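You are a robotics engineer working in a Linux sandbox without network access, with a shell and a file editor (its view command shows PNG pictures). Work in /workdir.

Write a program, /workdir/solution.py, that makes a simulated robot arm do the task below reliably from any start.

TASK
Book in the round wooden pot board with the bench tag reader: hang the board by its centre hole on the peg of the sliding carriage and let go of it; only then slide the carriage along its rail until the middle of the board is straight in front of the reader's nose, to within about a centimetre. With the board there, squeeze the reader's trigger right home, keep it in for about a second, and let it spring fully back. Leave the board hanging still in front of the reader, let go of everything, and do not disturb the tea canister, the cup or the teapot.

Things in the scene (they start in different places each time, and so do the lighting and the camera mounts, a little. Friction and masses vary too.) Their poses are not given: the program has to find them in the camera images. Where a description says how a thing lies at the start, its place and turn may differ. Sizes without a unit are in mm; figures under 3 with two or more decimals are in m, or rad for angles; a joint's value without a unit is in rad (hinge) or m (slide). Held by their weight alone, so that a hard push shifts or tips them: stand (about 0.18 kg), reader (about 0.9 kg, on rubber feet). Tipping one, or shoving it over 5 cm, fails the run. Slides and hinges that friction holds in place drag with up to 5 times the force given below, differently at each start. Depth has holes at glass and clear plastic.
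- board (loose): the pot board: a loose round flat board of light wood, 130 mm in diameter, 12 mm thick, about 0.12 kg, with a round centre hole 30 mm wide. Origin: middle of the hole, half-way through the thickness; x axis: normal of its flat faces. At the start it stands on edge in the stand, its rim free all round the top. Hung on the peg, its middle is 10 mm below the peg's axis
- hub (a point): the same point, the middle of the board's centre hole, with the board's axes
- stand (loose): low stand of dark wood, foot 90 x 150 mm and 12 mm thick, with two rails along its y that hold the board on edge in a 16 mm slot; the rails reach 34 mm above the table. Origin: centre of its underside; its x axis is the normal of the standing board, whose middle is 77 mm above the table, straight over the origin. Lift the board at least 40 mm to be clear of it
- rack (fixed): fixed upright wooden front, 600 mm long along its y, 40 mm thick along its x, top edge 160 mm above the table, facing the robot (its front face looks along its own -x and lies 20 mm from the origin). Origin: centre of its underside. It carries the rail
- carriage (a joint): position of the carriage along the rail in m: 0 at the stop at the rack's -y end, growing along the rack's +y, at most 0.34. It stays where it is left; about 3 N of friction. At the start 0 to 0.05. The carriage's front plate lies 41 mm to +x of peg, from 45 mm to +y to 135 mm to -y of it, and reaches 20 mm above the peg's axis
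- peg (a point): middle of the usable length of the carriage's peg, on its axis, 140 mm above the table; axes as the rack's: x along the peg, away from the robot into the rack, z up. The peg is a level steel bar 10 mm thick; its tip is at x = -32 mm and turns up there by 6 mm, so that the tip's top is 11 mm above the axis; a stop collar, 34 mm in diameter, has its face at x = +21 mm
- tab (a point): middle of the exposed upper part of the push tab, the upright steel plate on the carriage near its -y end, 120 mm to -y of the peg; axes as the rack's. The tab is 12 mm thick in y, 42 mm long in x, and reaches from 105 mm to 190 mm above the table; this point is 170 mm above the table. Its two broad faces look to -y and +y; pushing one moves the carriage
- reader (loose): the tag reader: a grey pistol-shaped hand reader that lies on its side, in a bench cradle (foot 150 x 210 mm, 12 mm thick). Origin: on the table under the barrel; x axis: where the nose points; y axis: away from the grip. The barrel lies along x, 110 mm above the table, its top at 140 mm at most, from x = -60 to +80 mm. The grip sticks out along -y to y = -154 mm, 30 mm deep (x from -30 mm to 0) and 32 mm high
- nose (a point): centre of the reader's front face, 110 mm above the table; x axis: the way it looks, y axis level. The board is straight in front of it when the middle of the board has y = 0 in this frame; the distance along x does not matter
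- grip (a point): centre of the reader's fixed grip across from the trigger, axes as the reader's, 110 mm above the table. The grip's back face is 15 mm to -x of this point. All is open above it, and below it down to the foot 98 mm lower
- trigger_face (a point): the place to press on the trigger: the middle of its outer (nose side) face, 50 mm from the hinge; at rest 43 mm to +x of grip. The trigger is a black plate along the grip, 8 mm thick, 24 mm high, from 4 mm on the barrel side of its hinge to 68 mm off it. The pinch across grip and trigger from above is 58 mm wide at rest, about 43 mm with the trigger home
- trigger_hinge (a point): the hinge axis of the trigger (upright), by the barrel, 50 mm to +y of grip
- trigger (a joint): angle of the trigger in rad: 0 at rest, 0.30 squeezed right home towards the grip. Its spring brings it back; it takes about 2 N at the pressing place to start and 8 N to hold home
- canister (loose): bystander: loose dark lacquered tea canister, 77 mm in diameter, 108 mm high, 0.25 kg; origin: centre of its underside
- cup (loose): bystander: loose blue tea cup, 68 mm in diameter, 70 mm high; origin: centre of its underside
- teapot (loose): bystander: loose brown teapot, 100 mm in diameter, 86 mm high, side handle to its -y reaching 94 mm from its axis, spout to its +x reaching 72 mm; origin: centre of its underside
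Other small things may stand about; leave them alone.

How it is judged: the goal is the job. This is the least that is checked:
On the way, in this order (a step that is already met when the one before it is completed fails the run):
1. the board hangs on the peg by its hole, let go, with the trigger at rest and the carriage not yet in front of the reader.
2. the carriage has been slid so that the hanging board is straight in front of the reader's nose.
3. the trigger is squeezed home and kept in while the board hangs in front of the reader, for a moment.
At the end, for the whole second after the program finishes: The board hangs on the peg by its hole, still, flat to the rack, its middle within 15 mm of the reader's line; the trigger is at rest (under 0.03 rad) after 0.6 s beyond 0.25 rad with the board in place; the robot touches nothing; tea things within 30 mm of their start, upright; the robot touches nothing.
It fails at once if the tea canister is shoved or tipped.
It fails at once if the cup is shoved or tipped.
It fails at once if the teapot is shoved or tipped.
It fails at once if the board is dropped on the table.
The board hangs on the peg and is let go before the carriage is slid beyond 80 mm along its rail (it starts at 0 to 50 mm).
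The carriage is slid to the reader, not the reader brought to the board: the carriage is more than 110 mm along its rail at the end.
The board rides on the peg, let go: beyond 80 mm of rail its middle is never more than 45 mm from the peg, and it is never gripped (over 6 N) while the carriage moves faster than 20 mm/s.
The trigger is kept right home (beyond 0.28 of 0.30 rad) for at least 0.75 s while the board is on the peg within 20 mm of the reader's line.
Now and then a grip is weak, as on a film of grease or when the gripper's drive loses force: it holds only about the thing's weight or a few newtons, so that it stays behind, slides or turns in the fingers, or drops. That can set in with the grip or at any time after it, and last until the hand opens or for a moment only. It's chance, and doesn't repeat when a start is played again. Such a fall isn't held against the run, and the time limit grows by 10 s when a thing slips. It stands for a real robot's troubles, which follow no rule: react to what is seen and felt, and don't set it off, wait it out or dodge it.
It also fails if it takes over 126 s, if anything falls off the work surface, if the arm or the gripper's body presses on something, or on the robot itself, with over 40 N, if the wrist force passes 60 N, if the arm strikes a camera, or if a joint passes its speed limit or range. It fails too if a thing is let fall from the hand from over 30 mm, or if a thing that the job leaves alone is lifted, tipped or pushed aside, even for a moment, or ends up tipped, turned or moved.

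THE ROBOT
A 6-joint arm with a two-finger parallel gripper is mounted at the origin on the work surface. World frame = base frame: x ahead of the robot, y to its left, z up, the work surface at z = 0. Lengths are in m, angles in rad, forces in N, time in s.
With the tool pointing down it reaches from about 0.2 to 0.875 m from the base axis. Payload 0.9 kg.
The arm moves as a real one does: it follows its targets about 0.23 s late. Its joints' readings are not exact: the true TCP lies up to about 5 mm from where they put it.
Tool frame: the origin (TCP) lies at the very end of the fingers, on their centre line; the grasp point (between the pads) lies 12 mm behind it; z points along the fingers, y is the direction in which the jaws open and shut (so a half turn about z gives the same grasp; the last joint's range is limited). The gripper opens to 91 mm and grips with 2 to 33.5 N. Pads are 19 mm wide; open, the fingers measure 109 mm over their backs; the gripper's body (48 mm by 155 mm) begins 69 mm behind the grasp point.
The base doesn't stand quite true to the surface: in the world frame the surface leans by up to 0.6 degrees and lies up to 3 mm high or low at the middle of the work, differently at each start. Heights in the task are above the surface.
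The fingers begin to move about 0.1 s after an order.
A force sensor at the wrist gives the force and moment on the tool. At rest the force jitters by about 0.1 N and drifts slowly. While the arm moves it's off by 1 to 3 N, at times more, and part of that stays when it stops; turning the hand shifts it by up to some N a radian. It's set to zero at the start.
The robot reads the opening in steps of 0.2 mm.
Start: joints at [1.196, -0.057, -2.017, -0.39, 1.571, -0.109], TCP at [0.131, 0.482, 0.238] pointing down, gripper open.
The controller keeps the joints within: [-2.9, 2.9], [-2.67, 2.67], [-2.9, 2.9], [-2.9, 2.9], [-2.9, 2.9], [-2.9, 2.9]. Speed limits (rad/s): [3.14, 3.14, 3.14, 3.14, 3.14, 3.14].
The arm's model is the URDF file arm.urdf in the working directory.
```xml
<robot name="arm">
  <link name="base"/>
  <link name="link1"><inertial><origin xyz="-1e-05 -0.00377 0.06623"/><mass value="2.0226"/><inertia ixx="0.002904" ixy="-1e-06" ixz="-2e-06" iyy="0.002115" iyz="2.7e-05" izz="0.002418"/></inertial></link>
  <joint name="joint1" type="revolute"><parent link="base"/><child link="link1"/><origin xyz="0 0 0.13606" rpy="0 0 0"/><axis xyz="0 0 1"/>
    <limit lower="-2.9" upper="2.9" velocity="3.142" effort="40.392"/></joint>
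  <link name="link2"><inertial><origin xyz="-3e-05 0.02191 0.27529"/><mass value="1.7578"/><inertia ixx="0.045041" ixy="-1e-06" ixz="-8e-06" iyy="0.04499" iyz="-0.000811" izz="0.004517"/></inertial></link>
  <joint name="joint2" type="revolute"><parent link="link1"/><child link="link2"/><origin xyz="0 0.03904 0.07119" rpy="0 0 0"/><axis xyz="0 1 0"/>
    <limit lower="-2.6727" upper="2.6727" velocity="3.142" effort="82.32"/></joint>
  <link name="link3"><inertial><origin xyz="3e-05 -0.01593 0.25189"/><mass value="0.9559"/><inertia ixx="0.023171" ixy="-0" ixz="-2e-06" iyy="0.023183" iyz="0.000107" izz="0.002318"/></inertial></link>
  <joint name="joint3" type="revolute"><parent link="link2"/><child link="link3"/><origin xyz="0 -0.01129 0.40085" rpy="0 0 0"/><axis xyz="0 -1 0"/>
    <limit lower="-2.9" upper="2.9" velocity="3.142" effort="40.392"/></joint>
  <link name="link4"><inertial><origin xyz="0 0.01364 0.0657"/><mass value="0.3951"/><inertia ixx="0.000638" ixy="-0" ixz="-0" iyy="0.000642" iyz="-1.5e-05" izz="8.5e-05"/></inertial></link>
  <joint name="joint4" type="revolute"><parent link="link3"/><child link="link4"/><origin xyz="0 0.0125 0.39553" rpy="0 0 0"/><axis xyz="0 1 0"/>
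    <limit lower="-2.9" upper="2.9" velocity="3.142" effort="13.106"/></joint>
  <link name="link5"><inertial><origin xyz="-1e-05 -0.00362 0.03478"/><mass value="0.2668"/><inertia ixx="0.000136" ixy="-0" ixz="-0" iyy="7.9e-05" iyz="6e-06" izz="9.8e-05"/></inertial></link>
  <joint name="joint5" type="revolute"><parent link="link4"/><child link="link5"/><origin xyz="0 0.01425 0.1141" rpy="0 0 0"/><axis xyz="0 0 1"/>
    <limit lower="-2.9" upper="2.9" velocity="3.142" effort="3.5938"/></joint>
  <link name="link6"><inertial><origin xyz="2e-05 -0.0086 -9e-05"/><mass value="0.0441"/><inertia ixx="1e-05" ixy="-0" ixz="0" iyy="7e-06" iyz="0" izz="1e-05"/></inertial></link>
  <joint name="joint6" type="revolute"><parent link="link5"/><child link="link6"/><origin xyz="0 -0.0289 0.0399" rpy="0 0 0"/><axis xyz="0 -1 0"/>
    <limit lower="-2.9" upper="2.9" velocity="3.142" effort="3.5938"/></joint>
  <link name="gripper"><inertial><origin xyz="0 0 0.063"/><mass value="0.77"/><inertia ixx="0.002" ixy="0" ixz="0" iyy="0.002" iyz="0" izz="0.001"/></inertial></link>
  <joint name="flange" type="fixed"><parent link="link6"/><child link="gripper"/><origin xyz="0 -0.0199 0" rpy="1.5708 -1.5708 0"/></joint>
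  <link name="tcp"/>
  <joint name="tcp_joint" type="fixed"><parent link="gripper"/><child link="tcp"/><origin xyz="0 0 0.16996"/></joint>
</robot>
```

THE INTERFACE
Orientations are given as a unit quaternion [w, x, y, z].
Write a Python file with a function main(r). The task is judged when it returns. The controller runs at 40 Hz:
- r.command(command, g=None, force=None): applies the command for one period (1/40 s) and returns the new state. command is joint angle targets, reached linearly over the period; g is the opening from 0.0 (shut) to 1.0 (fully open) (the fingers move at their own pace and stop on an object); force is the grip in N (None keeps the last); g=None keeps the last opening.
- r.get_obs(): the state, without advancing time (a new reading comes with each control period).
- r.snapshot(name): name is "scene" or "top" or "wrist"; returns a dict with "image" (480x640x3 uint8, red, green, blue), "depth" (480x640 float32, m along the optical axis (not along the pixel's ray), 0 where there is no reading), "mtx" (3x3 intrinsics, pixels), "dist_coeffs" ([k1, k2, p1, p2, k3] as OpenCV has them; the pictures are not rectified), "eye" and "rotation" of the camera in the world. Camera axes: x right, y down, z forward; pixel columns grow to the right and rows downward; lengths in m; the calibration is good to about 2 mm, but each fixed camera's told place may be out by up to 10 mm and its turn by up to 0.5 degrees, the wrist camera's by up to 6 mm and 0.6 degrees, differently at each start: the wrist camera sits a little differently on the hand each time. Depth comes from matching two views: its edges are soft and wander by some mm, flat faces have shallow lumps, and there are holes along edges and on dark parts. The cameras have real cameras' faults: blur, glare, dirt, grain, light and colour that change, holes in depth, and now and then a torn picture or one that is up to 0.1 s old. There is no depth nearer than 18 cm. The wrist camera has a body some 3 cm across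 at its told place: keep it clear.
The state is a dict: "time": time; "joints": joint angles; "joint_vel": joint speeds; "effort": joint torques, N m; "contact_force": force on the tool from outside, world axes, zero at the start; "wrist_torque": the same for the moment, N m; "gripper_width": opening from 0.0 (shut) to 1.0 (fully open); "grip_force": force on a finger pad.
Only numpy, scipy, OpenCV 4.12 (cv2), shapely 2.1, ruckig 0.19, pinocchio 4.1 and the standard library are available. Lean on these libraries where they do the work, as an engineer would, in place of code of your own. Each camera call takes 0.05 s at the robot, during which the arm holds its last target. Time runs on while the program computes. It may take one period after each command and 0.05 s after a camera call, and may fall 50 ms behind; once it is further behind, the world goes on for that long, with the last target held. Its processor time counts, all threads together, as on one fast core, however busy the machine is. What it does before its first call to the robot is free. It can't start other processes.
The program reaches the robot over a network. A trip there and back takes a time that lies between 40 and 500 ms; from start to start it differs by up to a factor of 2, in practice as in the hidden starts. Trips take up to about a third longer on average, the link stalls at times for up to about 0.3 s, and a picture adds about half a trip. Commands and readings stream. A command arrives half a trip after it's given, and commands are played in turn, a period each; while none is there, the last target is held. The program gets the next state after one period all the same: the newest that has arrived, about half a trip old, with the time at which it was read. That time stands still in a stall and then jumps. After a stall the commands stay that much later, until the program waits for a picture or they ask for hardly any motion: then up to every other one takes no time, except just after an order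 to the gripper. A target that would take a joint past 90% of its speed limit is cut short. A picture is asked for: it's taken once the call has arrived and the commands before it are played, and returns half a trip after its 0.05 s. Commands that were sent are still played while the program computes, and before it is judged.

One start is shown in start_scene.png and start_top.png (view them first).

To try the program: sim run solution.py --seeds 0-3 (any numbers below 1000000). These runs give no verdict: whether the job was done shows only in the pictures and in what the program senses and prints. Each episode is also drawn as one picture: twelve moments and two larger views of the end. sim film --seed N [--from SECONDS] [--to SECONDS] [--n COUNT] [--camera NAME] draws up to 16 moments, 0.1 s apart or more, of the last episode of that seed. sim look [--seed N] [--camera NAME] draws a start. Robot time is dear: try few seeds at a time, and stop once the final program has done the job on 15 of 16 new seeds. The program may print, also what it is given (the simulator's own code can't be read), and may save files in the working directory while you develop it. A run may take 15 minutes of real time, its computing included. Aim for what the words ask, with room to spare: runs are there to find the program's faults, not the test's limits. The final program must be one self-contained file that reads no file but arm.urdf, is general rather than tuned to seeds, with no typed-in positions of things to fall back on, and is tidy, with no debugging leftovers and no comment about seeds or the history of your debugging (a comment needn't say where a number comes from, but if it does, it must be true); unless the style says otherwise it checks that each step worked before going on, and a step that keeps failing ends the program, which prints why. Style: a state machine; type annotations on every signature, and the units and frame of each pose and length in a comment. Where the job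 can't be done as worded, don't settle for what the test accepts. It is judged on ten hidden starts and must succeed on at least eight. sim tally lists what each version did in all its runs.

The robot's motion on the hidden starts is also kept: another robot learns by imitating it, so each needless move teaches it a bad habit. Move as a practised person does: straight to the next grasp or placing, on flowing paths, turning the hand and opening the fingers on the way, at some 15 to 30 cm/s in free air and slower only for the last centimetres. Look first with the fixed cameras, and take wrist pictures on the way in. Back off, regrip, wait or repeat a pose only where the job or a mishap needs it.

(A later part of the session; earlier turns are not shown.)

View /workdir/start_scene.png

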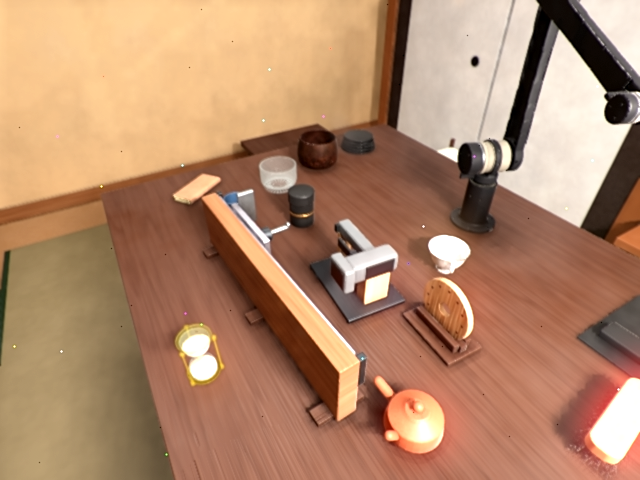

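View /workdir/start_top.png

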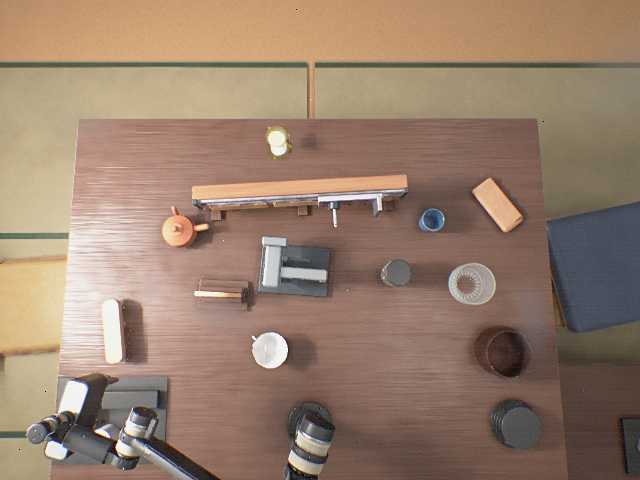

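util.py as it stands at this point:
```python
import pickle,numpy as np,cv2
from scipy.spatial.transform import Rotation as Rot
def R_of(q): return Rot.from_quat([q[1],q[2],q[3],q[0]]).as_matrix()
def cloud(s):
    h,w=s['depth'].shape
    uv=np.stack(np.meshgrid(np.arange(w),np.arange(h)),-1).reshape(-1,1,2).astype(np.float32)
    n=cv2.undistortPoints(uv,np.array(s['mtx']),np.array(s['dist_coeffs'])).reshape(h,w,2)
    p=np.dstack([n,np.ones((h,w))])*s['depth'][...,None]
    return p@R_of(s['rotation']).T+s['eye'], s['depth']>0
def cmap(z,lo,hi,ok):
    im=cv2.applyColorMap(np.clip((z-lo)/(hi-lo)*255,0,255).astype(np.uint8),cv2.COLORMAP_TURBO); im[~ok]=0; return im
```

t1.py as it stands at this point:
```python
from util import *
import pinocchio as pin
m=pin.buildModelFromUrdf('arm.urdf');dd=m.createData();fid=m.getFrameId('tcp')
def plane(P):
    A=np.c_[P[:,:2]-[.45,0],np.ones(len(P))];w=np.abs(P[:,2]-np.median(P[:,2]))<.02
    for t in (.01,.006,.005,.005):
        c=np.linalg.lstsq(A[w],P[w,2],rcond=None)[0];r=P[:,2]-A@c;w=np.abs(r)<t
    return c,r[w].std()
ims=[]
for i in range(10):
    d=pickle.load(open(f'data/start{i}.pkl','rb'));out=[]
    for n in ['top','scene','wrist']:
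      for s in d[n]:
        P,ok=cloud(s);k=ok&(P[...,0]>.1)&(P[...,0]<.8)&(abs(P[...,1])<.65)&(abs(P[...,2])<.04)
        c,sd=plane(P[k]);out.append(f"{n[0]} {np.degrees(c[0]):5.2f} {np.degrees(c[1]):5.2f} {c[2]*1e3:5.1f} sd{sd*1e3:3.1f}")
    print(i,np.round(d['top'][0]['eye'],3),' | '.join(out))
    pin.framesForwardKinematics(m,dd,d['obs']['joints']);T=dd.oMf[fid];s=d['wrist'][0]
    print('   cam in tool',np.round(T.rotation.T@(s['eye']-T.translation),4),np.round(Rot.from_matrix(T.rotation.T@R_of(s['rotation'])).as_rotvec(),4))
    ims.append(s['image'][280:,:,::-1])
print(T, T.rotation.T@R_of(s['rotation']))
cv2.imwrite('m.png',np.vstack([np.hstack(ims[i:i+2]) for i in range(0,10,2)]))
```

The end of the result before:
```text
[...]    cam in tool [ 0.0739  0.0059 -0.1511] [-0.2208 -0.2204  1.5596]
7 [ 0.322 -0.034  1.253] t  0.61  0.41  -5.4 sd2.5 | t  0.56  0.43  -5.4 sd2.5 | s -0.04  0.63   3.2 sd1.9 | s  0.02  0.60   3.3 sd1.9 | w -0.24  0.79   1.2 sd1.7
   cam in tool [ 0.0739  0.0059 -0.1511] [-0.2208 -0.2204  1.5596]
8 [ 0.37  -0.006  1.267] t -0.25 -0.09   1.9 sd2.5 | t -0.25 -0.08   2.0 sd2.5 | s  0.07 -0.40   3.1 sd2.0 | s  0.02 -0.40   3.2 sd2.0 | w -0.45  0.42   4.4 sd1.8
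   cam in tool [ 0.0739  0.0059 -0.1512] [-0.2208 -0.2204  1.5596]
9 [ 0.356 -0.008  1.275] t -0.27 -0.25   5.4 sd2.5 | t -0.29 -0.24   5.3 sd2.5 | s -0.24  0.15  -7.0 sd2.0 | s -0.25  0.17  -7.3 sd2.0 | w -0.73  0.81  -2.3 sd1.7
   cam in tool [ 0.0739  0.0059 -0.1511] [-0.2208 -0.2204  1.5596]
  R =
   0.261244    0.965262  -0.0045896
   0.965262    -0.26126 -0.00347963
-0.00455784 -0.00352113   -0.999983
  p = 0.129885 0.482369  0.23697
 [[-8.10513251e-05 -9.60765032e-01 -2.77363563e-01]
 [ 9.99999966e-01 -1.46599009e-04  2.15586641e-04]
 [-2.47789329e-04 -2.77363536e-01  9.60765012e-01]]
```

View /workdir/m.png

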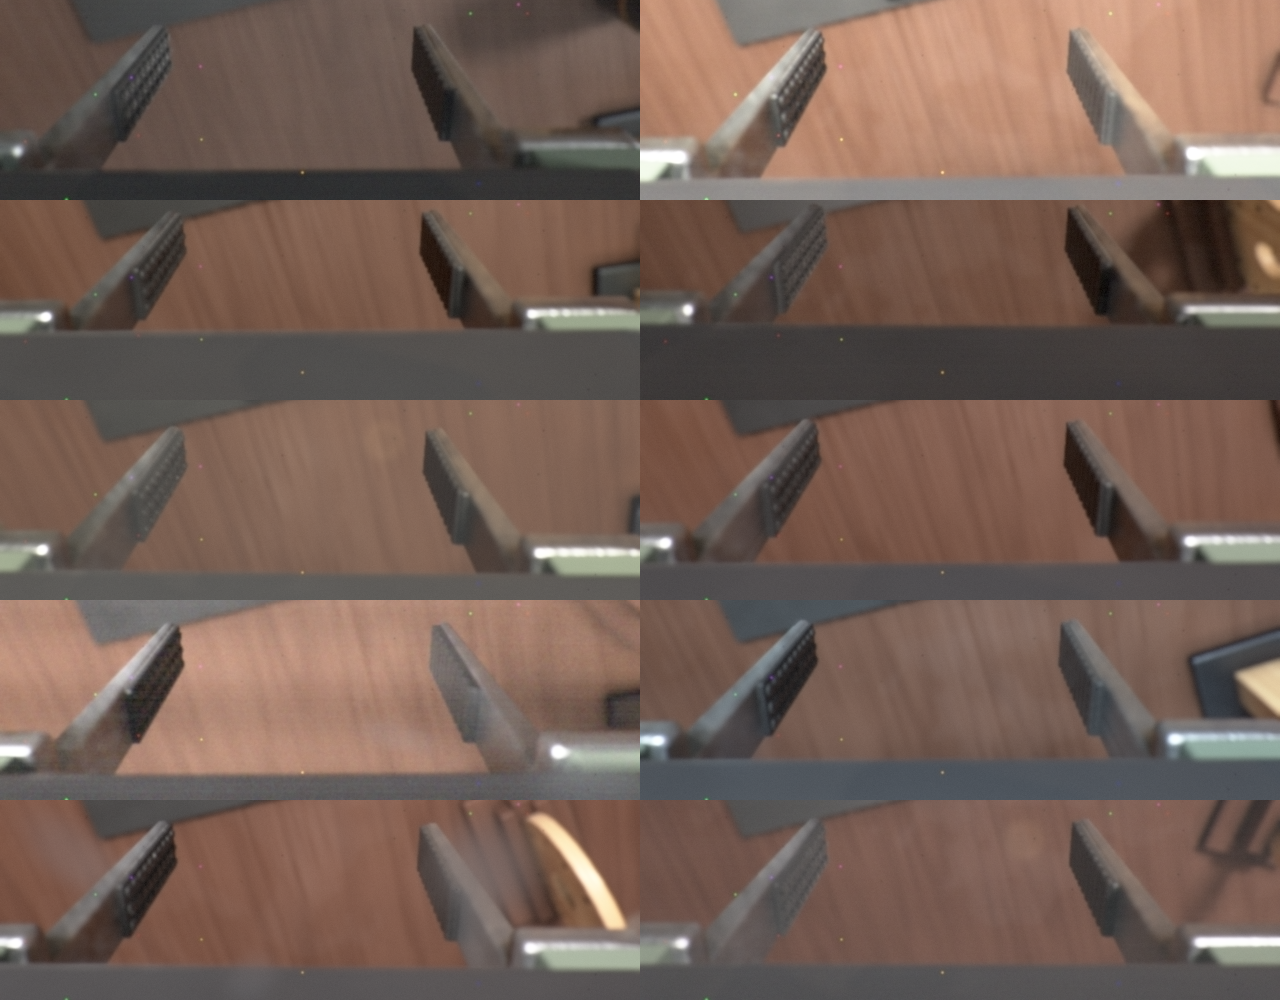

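```bash
cd /workdir; cat > t2.py <<'E'
from util import *
exec(open('t1.py').read().split('ims=[]')[0])
ims=[]
for i in range(10):
    d=pickle.load(open(f'data/start{i}.pkl','rb'))
    s=d['top'][0];P,ok=cloud(s);k=ok&(P[...,0]>.1)&(P[...,0]<.8)&(abs(P[...,1])<.65)&(abs(P[...,2])<.04)
    c,sd=plane(P[k]);h=P[...,2]-c[0]*(P[...,0]-.45)-c[1]*P[...,1]-c[2]
    a=np.hstack([s['image'][150:340,150:470,::-1],cmap(h,-.01,.2,ok)[150:340,150:470]])
    ims.append(cv2.resize(a,None,fx=1.5,fy=1.5))
cv2.imwrite('m.png',np.vstack([np.hstack(ims[i:i+2]) for i in range(0,10,2)]))
E
python3 t2.py
```

View /workdir/m.png

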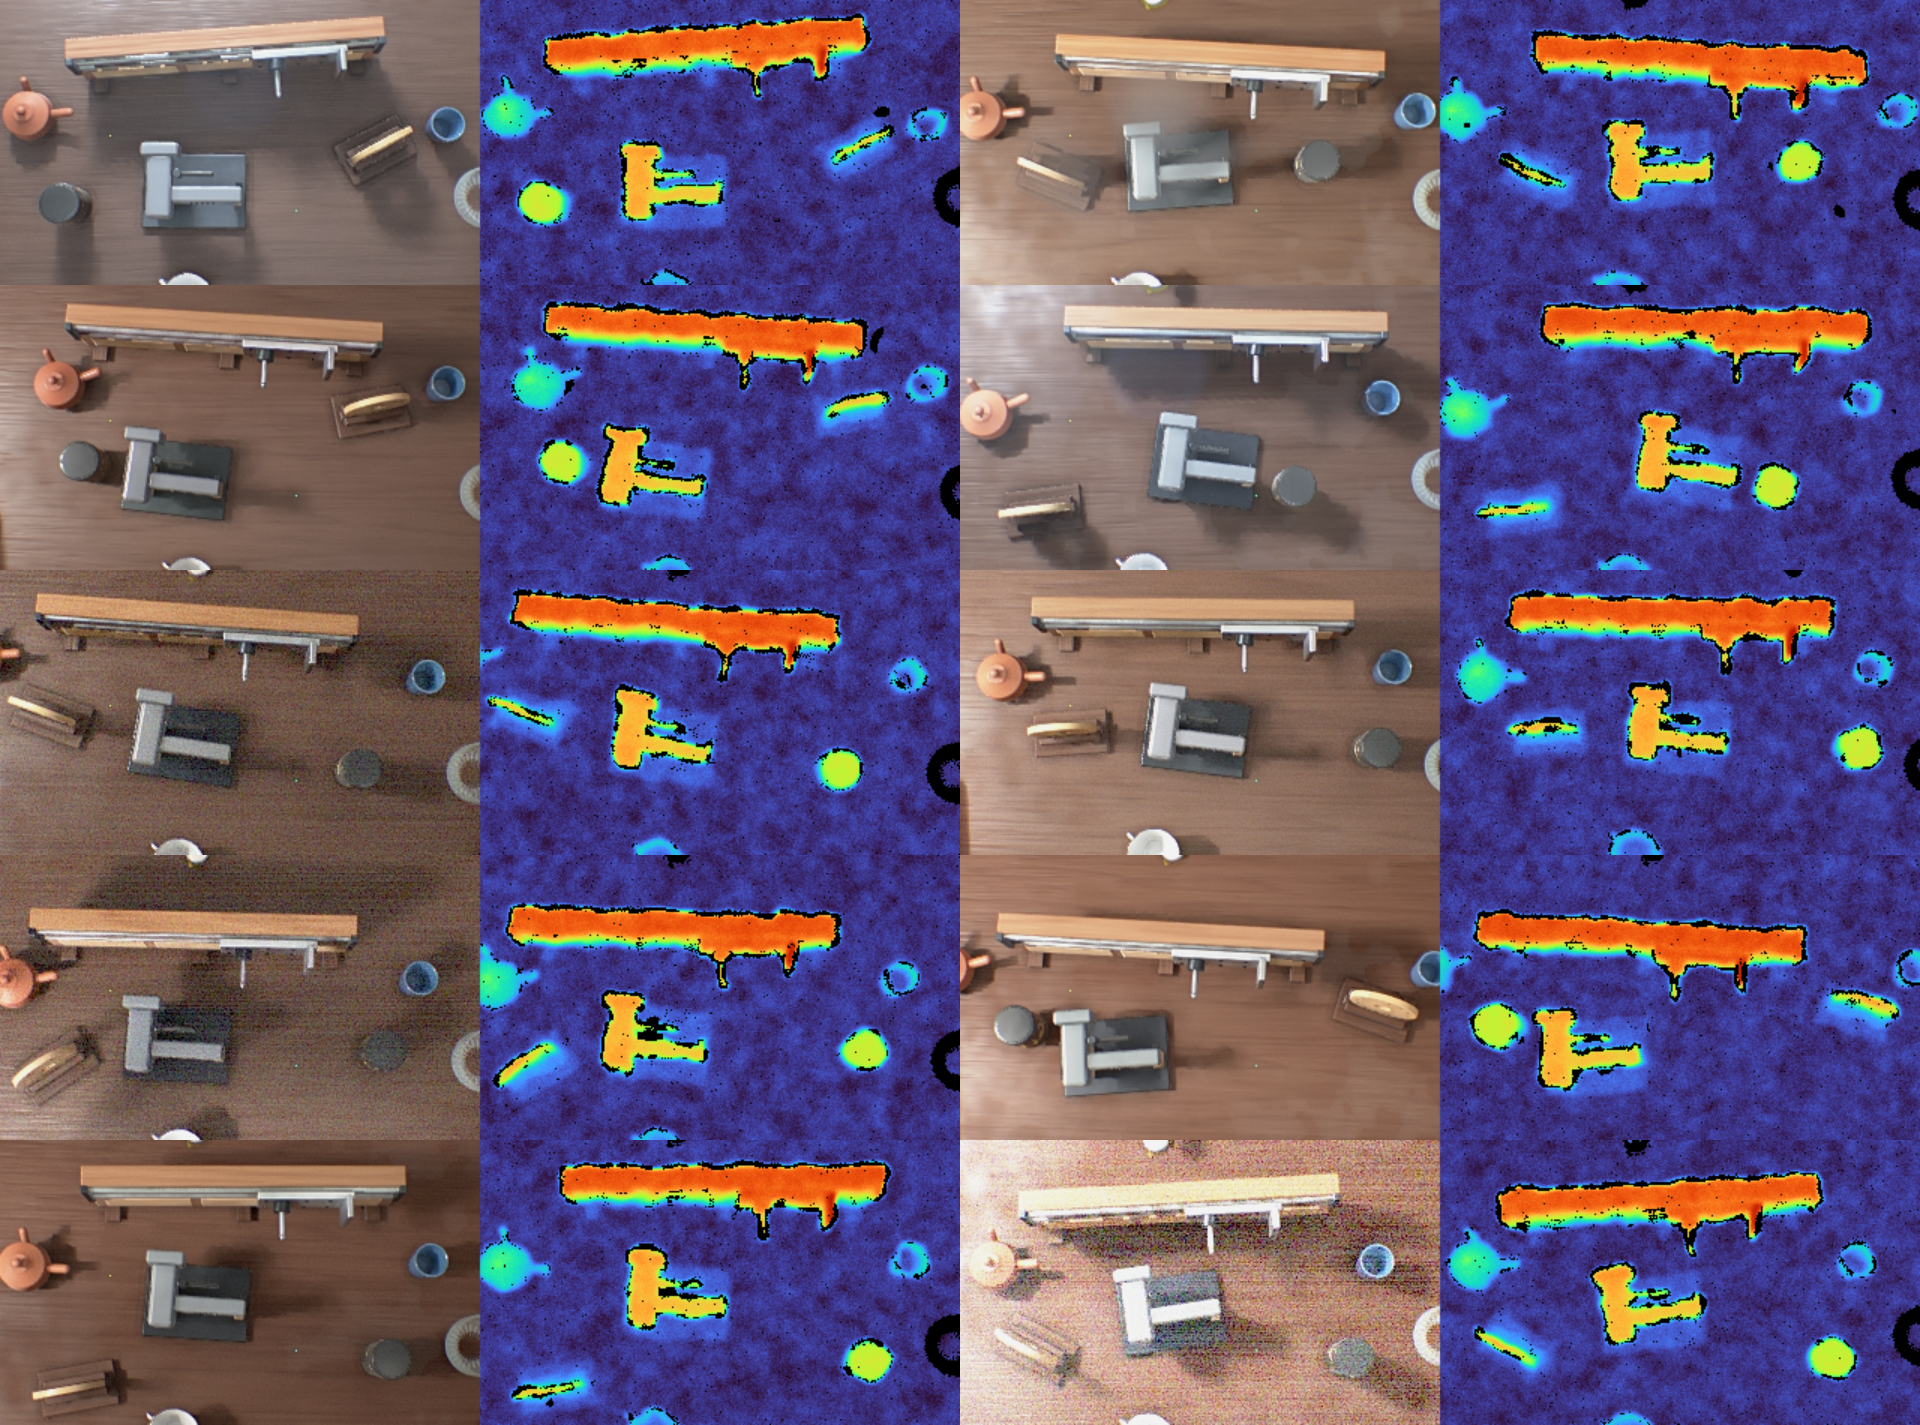

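```bash
cd /workdir; cat > core.py <<'E'
from __future__ import annotations
from dataclasses import dataclass
from typing import Any, Callable
import cv2, numpy as np, pinocchio as pin
from scipy.spatial.transform import Rotation
from scipy.ndimage import gaussian_filter1d
Array=np.ndarray
DT=1/40
def rot_z(a): 
    c,s=np.cos(a),np.sin(a); return np.array([[c,-s,0],[s,c,0],[0,0,1.]])
def place(pose,p): return pose[:3]+np.asarray(p)@rot_z(pose[3]).T
def local(pose,p): return (np.asarray(p)-pose[:3])@rot_z(pose[3])
DOWN=np.array([[0,1,0],[1,0,0],[0,0,-1.]])  # yaw 0: jaws along x, camera on +y
class Arm:
    def __init__(s,r):
        s.r=r; s.m=pin.buildModelFromUrdf('arm.urdf'); s.d=s.m.createData(); s.f=s.m.getFrameId('tcp')
        s.obs=r.get_obs(); s.q=np.array(s.obs['joints']); s.goal=s.pose(s.q); s.log=[]
    def fk(s,q):
        pin.framesForwardKinematics(s.m,s.d,np.asarray(q)); return s.d.oMf[s.f].copy()
    def pose(s,q):
        T=s.fk(q); return np.r_[T.translation,np.arctan2(T.rotation[1,1],T.rotation[0,1])]
    def ik(s,p,q):
        R=rot_z(p[3])@DOWN
        for _ in range(30):
            T=s.fk(q); e=np.r_[p[:3]-T.translation,pin.log3(R@T.rotation.T)]
            if e@e<1e-11: break
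            J=pin.computeFrameJacobian(s.m,s.d,q,s.f,pin.LOCAL_WORLD_ALIGNED)
            q=q+J.T@np.linalg.solve(J@J.T+1e-6*np.eye(6),e)
        return q
    def step(s,p,g=None,force=None):
        s.q=s.ik(p,s.q); s.goal=p.copy(); s.obs=s.r.command(s.q,g=g,force=force)
        o=s.obs; s.log.append(np.r_[o['time'],p,s.pose(o['joints']),o['contact_force'],o['wrist_torque'],o['gripper_width'],o['grip_force'],s.q-o['joints']])
    def go(s,p,v=.25,g=None,force=None):
        a=s.goal.copy(); p=np.array(p,float); T=max(np.linalg.norm(p[:3]-a[:3])/v*1.5,abs(p[3]-a[3])/1.0,.4)
        for t in np.linspace(0,1,int(T/DT)+1)[1:]: s.step(a+(p-a)*t*t*(3-2*t),g,force)
    def hold(s,T,g=None,force=None):
        for _ in range(int(T/DT)): s.step(s.goal,g,force)
CELL=.004
def coarse(s):
    from util import cloud
    P,ok=cloud(s); P=P[ok]; rr=np.hypot(P[:,0],P[:,1]); P=P[(rr>.2)&(rr<.875)&(P[:,0]>0)]
    Q=P[abs(P[:,2])<.04][::7]; A=np.c_[Q[:,:2],np.ones(len(Q))]; w=np.ones(len(Q),bool)
    for t in (.01,.006,.005,.005):
        c=np.linalg.lstsq(A[w],Q[w,2],rcond=None)[0]; w=abs(Q[:,2]-A@c)<t
    h=P[:,2]-P[:,:2]@c[:2]-c[2]
    def grid(lo,hi):
        g=np.zeros((225,450),np.float32); k=(h>lo)&(h<hi); ij=np.round((P[k,:2]+[0,.9])/CELL).astype(int); g[ij[:,0],ij[:,1]]=1; return g
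    def match(g,boxes,yaws,margin=.02):
        rad=int((np.abs(boxes).max()+margin)*1.1/CELL)+3; ax=np.arange(-rad,rad+1)*CELL; X,Y=np.meshgrid(ax,ax,indexing='ij'); best=(-9,)
        for a in yaws:
            x=X*np.cos(a)+Y*np.sin(a); y=-X*np.sin(a)+Y*np.cos(a)
            d=np.min([np.maximum(np.maximum(b[0]-x,x-b[1]),np.maximum(b[2]-y,y-b[3])) for b in boxes],0)
            i=d<=0; o=(d>.006)&(d<margin); T=(i/i.sum()-o/o.sum()).astype(np.float32)
            sc=cv2.filter2D(g,-1,T,borderType=cv2.BORDER_CONSTANT); _,m,_,l=cv2.minMaxLoc(sc)
            if m>best[0]: best=(m,l[1]*CELL,l[0]*CELL-.9,a)
        m,x,y,a=best; return m,np.array([x,y,c@[x,y,1],a])
    rack=match(grid(.145,.18),[(-.035,.02,-.3,.3)],np.radians(np.arange(-15,16,1)))
    reader=match(grid(.09,.15),[(-.06,.08,-.025,.025),(-.03,0,-.154,0)],np.radians(np.arange(-20,21,2)))
    L=local(reader[1],P); h[(abs(L[:,0])<.1)&(L[:,1]<.05)&(L[:,1]>-.18)]=0
    L=local(rack[1],P); k=(h>.172)&(h<.2)&(L[:,0]<-.04)&(L[:,0]>-.1)&(abs(L[:,1])<.3); tab=np.median(L[k],0)
    h[(L[:,0]>-.125)&(abs(L[:,1])<.32)]=0
    board=match(grid(.07,.155),[(-.006,.006,-.058,.058)],np.radians(np.arange(-90,90,4)),.03)
    return rack,reader,board,tab
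E
python3 -c "
from core import *;import pickle,time
np.set_printoptions(precision=3,suppress=True)
for i in range(10):
  d=pickle.load(open(f'data/start{i}.pkl','rb'));t=time.time();a=coarse(d['top'][0]);print(i,*[f'{x[0]:.2f} {x[1]}' for x in a[:3]],a[3],round(time.time()-t,2), round(np.degrees(a[2][1][3]-np.arctan2(a[2][1][1],a[2][1][0]))))
"
```

```text
0 0.76 [0.696 0.044 0.001 0.052] 0.87 [ 0.432  0.172  0.005 -0.035] 0.77 [ 0.504 -0.252  0.002  0.454] [-0.057 -0.211  0.176] 2.37 53
1 0.73 [ 0.672 -0.036  0.007 -0.07 ] 0.91 [0.472 0.096 0.009 0.07 ] 0.60 [ 0.468  0.284  0.01  -0.454] [-0.06  -0.186  0.179] 2.22 -57
2 0.73 [ 0.7    0.052 -0.003 -0.07 ] 0.83 [ 0.432  0.208 -0.001 -0.14 ] 0.60 [ 0.188 -0.496  0.002 -1.361] [-0.051 -0.199  0.18 ] 2.16 -9
3 0.73 [ 0.696 -0.048 -0.005 -0.035] 0.89 [ 0.448  0.052 -0.004 -0.14 ] 0.89 [ 0.36   0.312 -0.002  0.105] [-0.057 -0.178  0.177] 2.15 -35
4 0.73 [ 0.692  0.088  0.009 -0.07 ] 0.86 [ 0.476  0.168  0.008 -0.14 ] 0.79 [ 0.516  0.38   0.01  -0.314] [-0.05  -0.218  0.174] 2.17 -54
5 0.76 [ 0.68   0.044  0.001 -0.017] 0.88 [ 0.464  0.088 -0.    -0.105] 0.77 [ 0.456  0.292 -0.001  0.105] [-0.054 -0.22   0.182] 2.21 -27
6 0.76 [ 0.648  0.084  0.004 -0.035] 0.88 [ 0.44   0.18   0.005 -0.07 ] 0.84 [0.388 0.364 0.004 0.663] [-0.053 -0.214  0.179] 2.18 -5
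7 0.75 [ 0.62   0.1   -0.003 -0.052] 0.88 [ 0.396  0.248 -0.004  0.14 ] 0.78 [ 0.508 -0.332 -0.007 -0.314] [-0.057 -0.19   0.177] 2.18 15
8 0.73 [ 0.704 -0.016  0.001  0.017] 0.90 [ 0.488  0.136  0.002 -0.07 ] 0.74 [0.304 0.312 0.002 0.175] [-0.058 -0.188  0.181] 2.21 -36
9 0.74 [0.688 0.044 0.004 0.017] 0.87 [0.476 0.128 0.005 0.14 ] 0.84 [ 0.416  0.344  0.004 -0.524] [-0.052 -0.171  0.178] 2.22 -70
```

```bash
cd /workdir; cat > survey.py <<'E'
import sys,pickle; sys.path.insert(0,'/workdir')
from core import *
def main(r):
    A=Arm(r); top=r.snapshot('top'); (_,rack),(_,reader),(_,board),tab=coarse(top)
    D={'top':top,'rack':rack,'reader':reader,'board':board,'tab':tab,'shots':[]}
    def shot(n,cam='wrist'):
        A.hold(.7); s=r.snapshot(cam); s['name']=n; s['obs']=r.get_obs(); s['goal']=A.goal.copy(); s['q']=A.q.copy(); D['shots'].append(s)
    def at(f,x,y,z,dy=0): return np.r_[place(f,[x,y,z]),f[3]+dy]
    py=tab[1]+.12
    A.go(A.goal+[0,0,.04,0])
    A.go(at(reader,0,-.06,.27)); shot('reader')
    A.go(at(reader,.007,-.085,.17)); shot('readerlow')
    A.go(at(reader,.09,-.07,.27)); shot('both')
    A.go(at(rack,-.09,py-.1,.26),g=0); shot('tab')
    A.go(at(rack,-.12,py,.22),g=.6); shot('peg')
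    A.go(A.goal+[0,0,.05,0])
    A.go(at(board,0,-.03,.24)); shot('board')
    A.go(at(board,0,0,.18)); shot('boardlow')
    A.go(at(board,0,0,.11),v=.1); A.hold(.4); A.hold(1.2,g=0,force=30); shot('grasp')
    A.go(at(board,0,0,.27),v=.15); shot('lifted')
    p=at(rack,-.15,py,.27); A.go(p); 
    A.go(at(rack,-.15,py,.22)); shot('held_hi')
    A.go(at(rack,-.15,py,.176)); shot('held'); shot('scene','scene'); shot('top','top')
    D['log']=np.array(A.log)
    pickle.dump(D,open(f'data/survey_{int(board[1]*1000)}.pkl','wb'))
E
sim run survey.py --seeds 0-1; ls data pics
```

```text
seed 0: ran (34.94 s, 1.38 s of it while the program computed)
  peaks (forces smoothed over 0.04 s; joint_speed as a share of its limit): {'wrist_N': 2.13, 'joint_speed': 0.25}
seed 1: ran (33.24 s, 1.39 s of it while the program computed)
  peaks (forces smoothed over 0.04 s; joint_speed as a share of its limit): {'wrist_N': 2.09, 'joint_speed': 0.3}
seed 0 drawn, picture: /workdir/pics/film_12_0.png
seed 1 drawn, picture: /workdir/pics/film_12_1.png
2 run
data:
start0.pkl
start1.pkl
start2.pkl
start3.pkl
start4.pkl
start5.pkl
start6.pkl
start7.pkl
start8.pkl
start9.pkl
survey_-252.pkl
survey_283.pkl

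pics:
film_12_0.png
film_12_1.png
look_1.png
look_2.png
look_3.png
look_4.png
look_5.png
look_6.png
look_7.png
look_8.png
```

```bash
cd /workdir; python3 -c "
from util import *
for k,f in enumerate(['-252','283']):
  D=pickle.load(open(f'data/survey_{f}.pkl','rb'));ims=[]
  for s in D['shots'][:12]:
    im=s['image'][...,::-1].copy();cv2.putText(im,s['name'],(5,25),0,.8,(0,255,0),2);ims.append(im)
  cv2.imwrite(f'm{k}.png',np.vstack([np.hstack(ims[i:i+3]) for i in range(0,12,3)]))
"
```

View /workdir/m0.png

View /workdir/m1.png

View /workdir/pics/film_12_1.png

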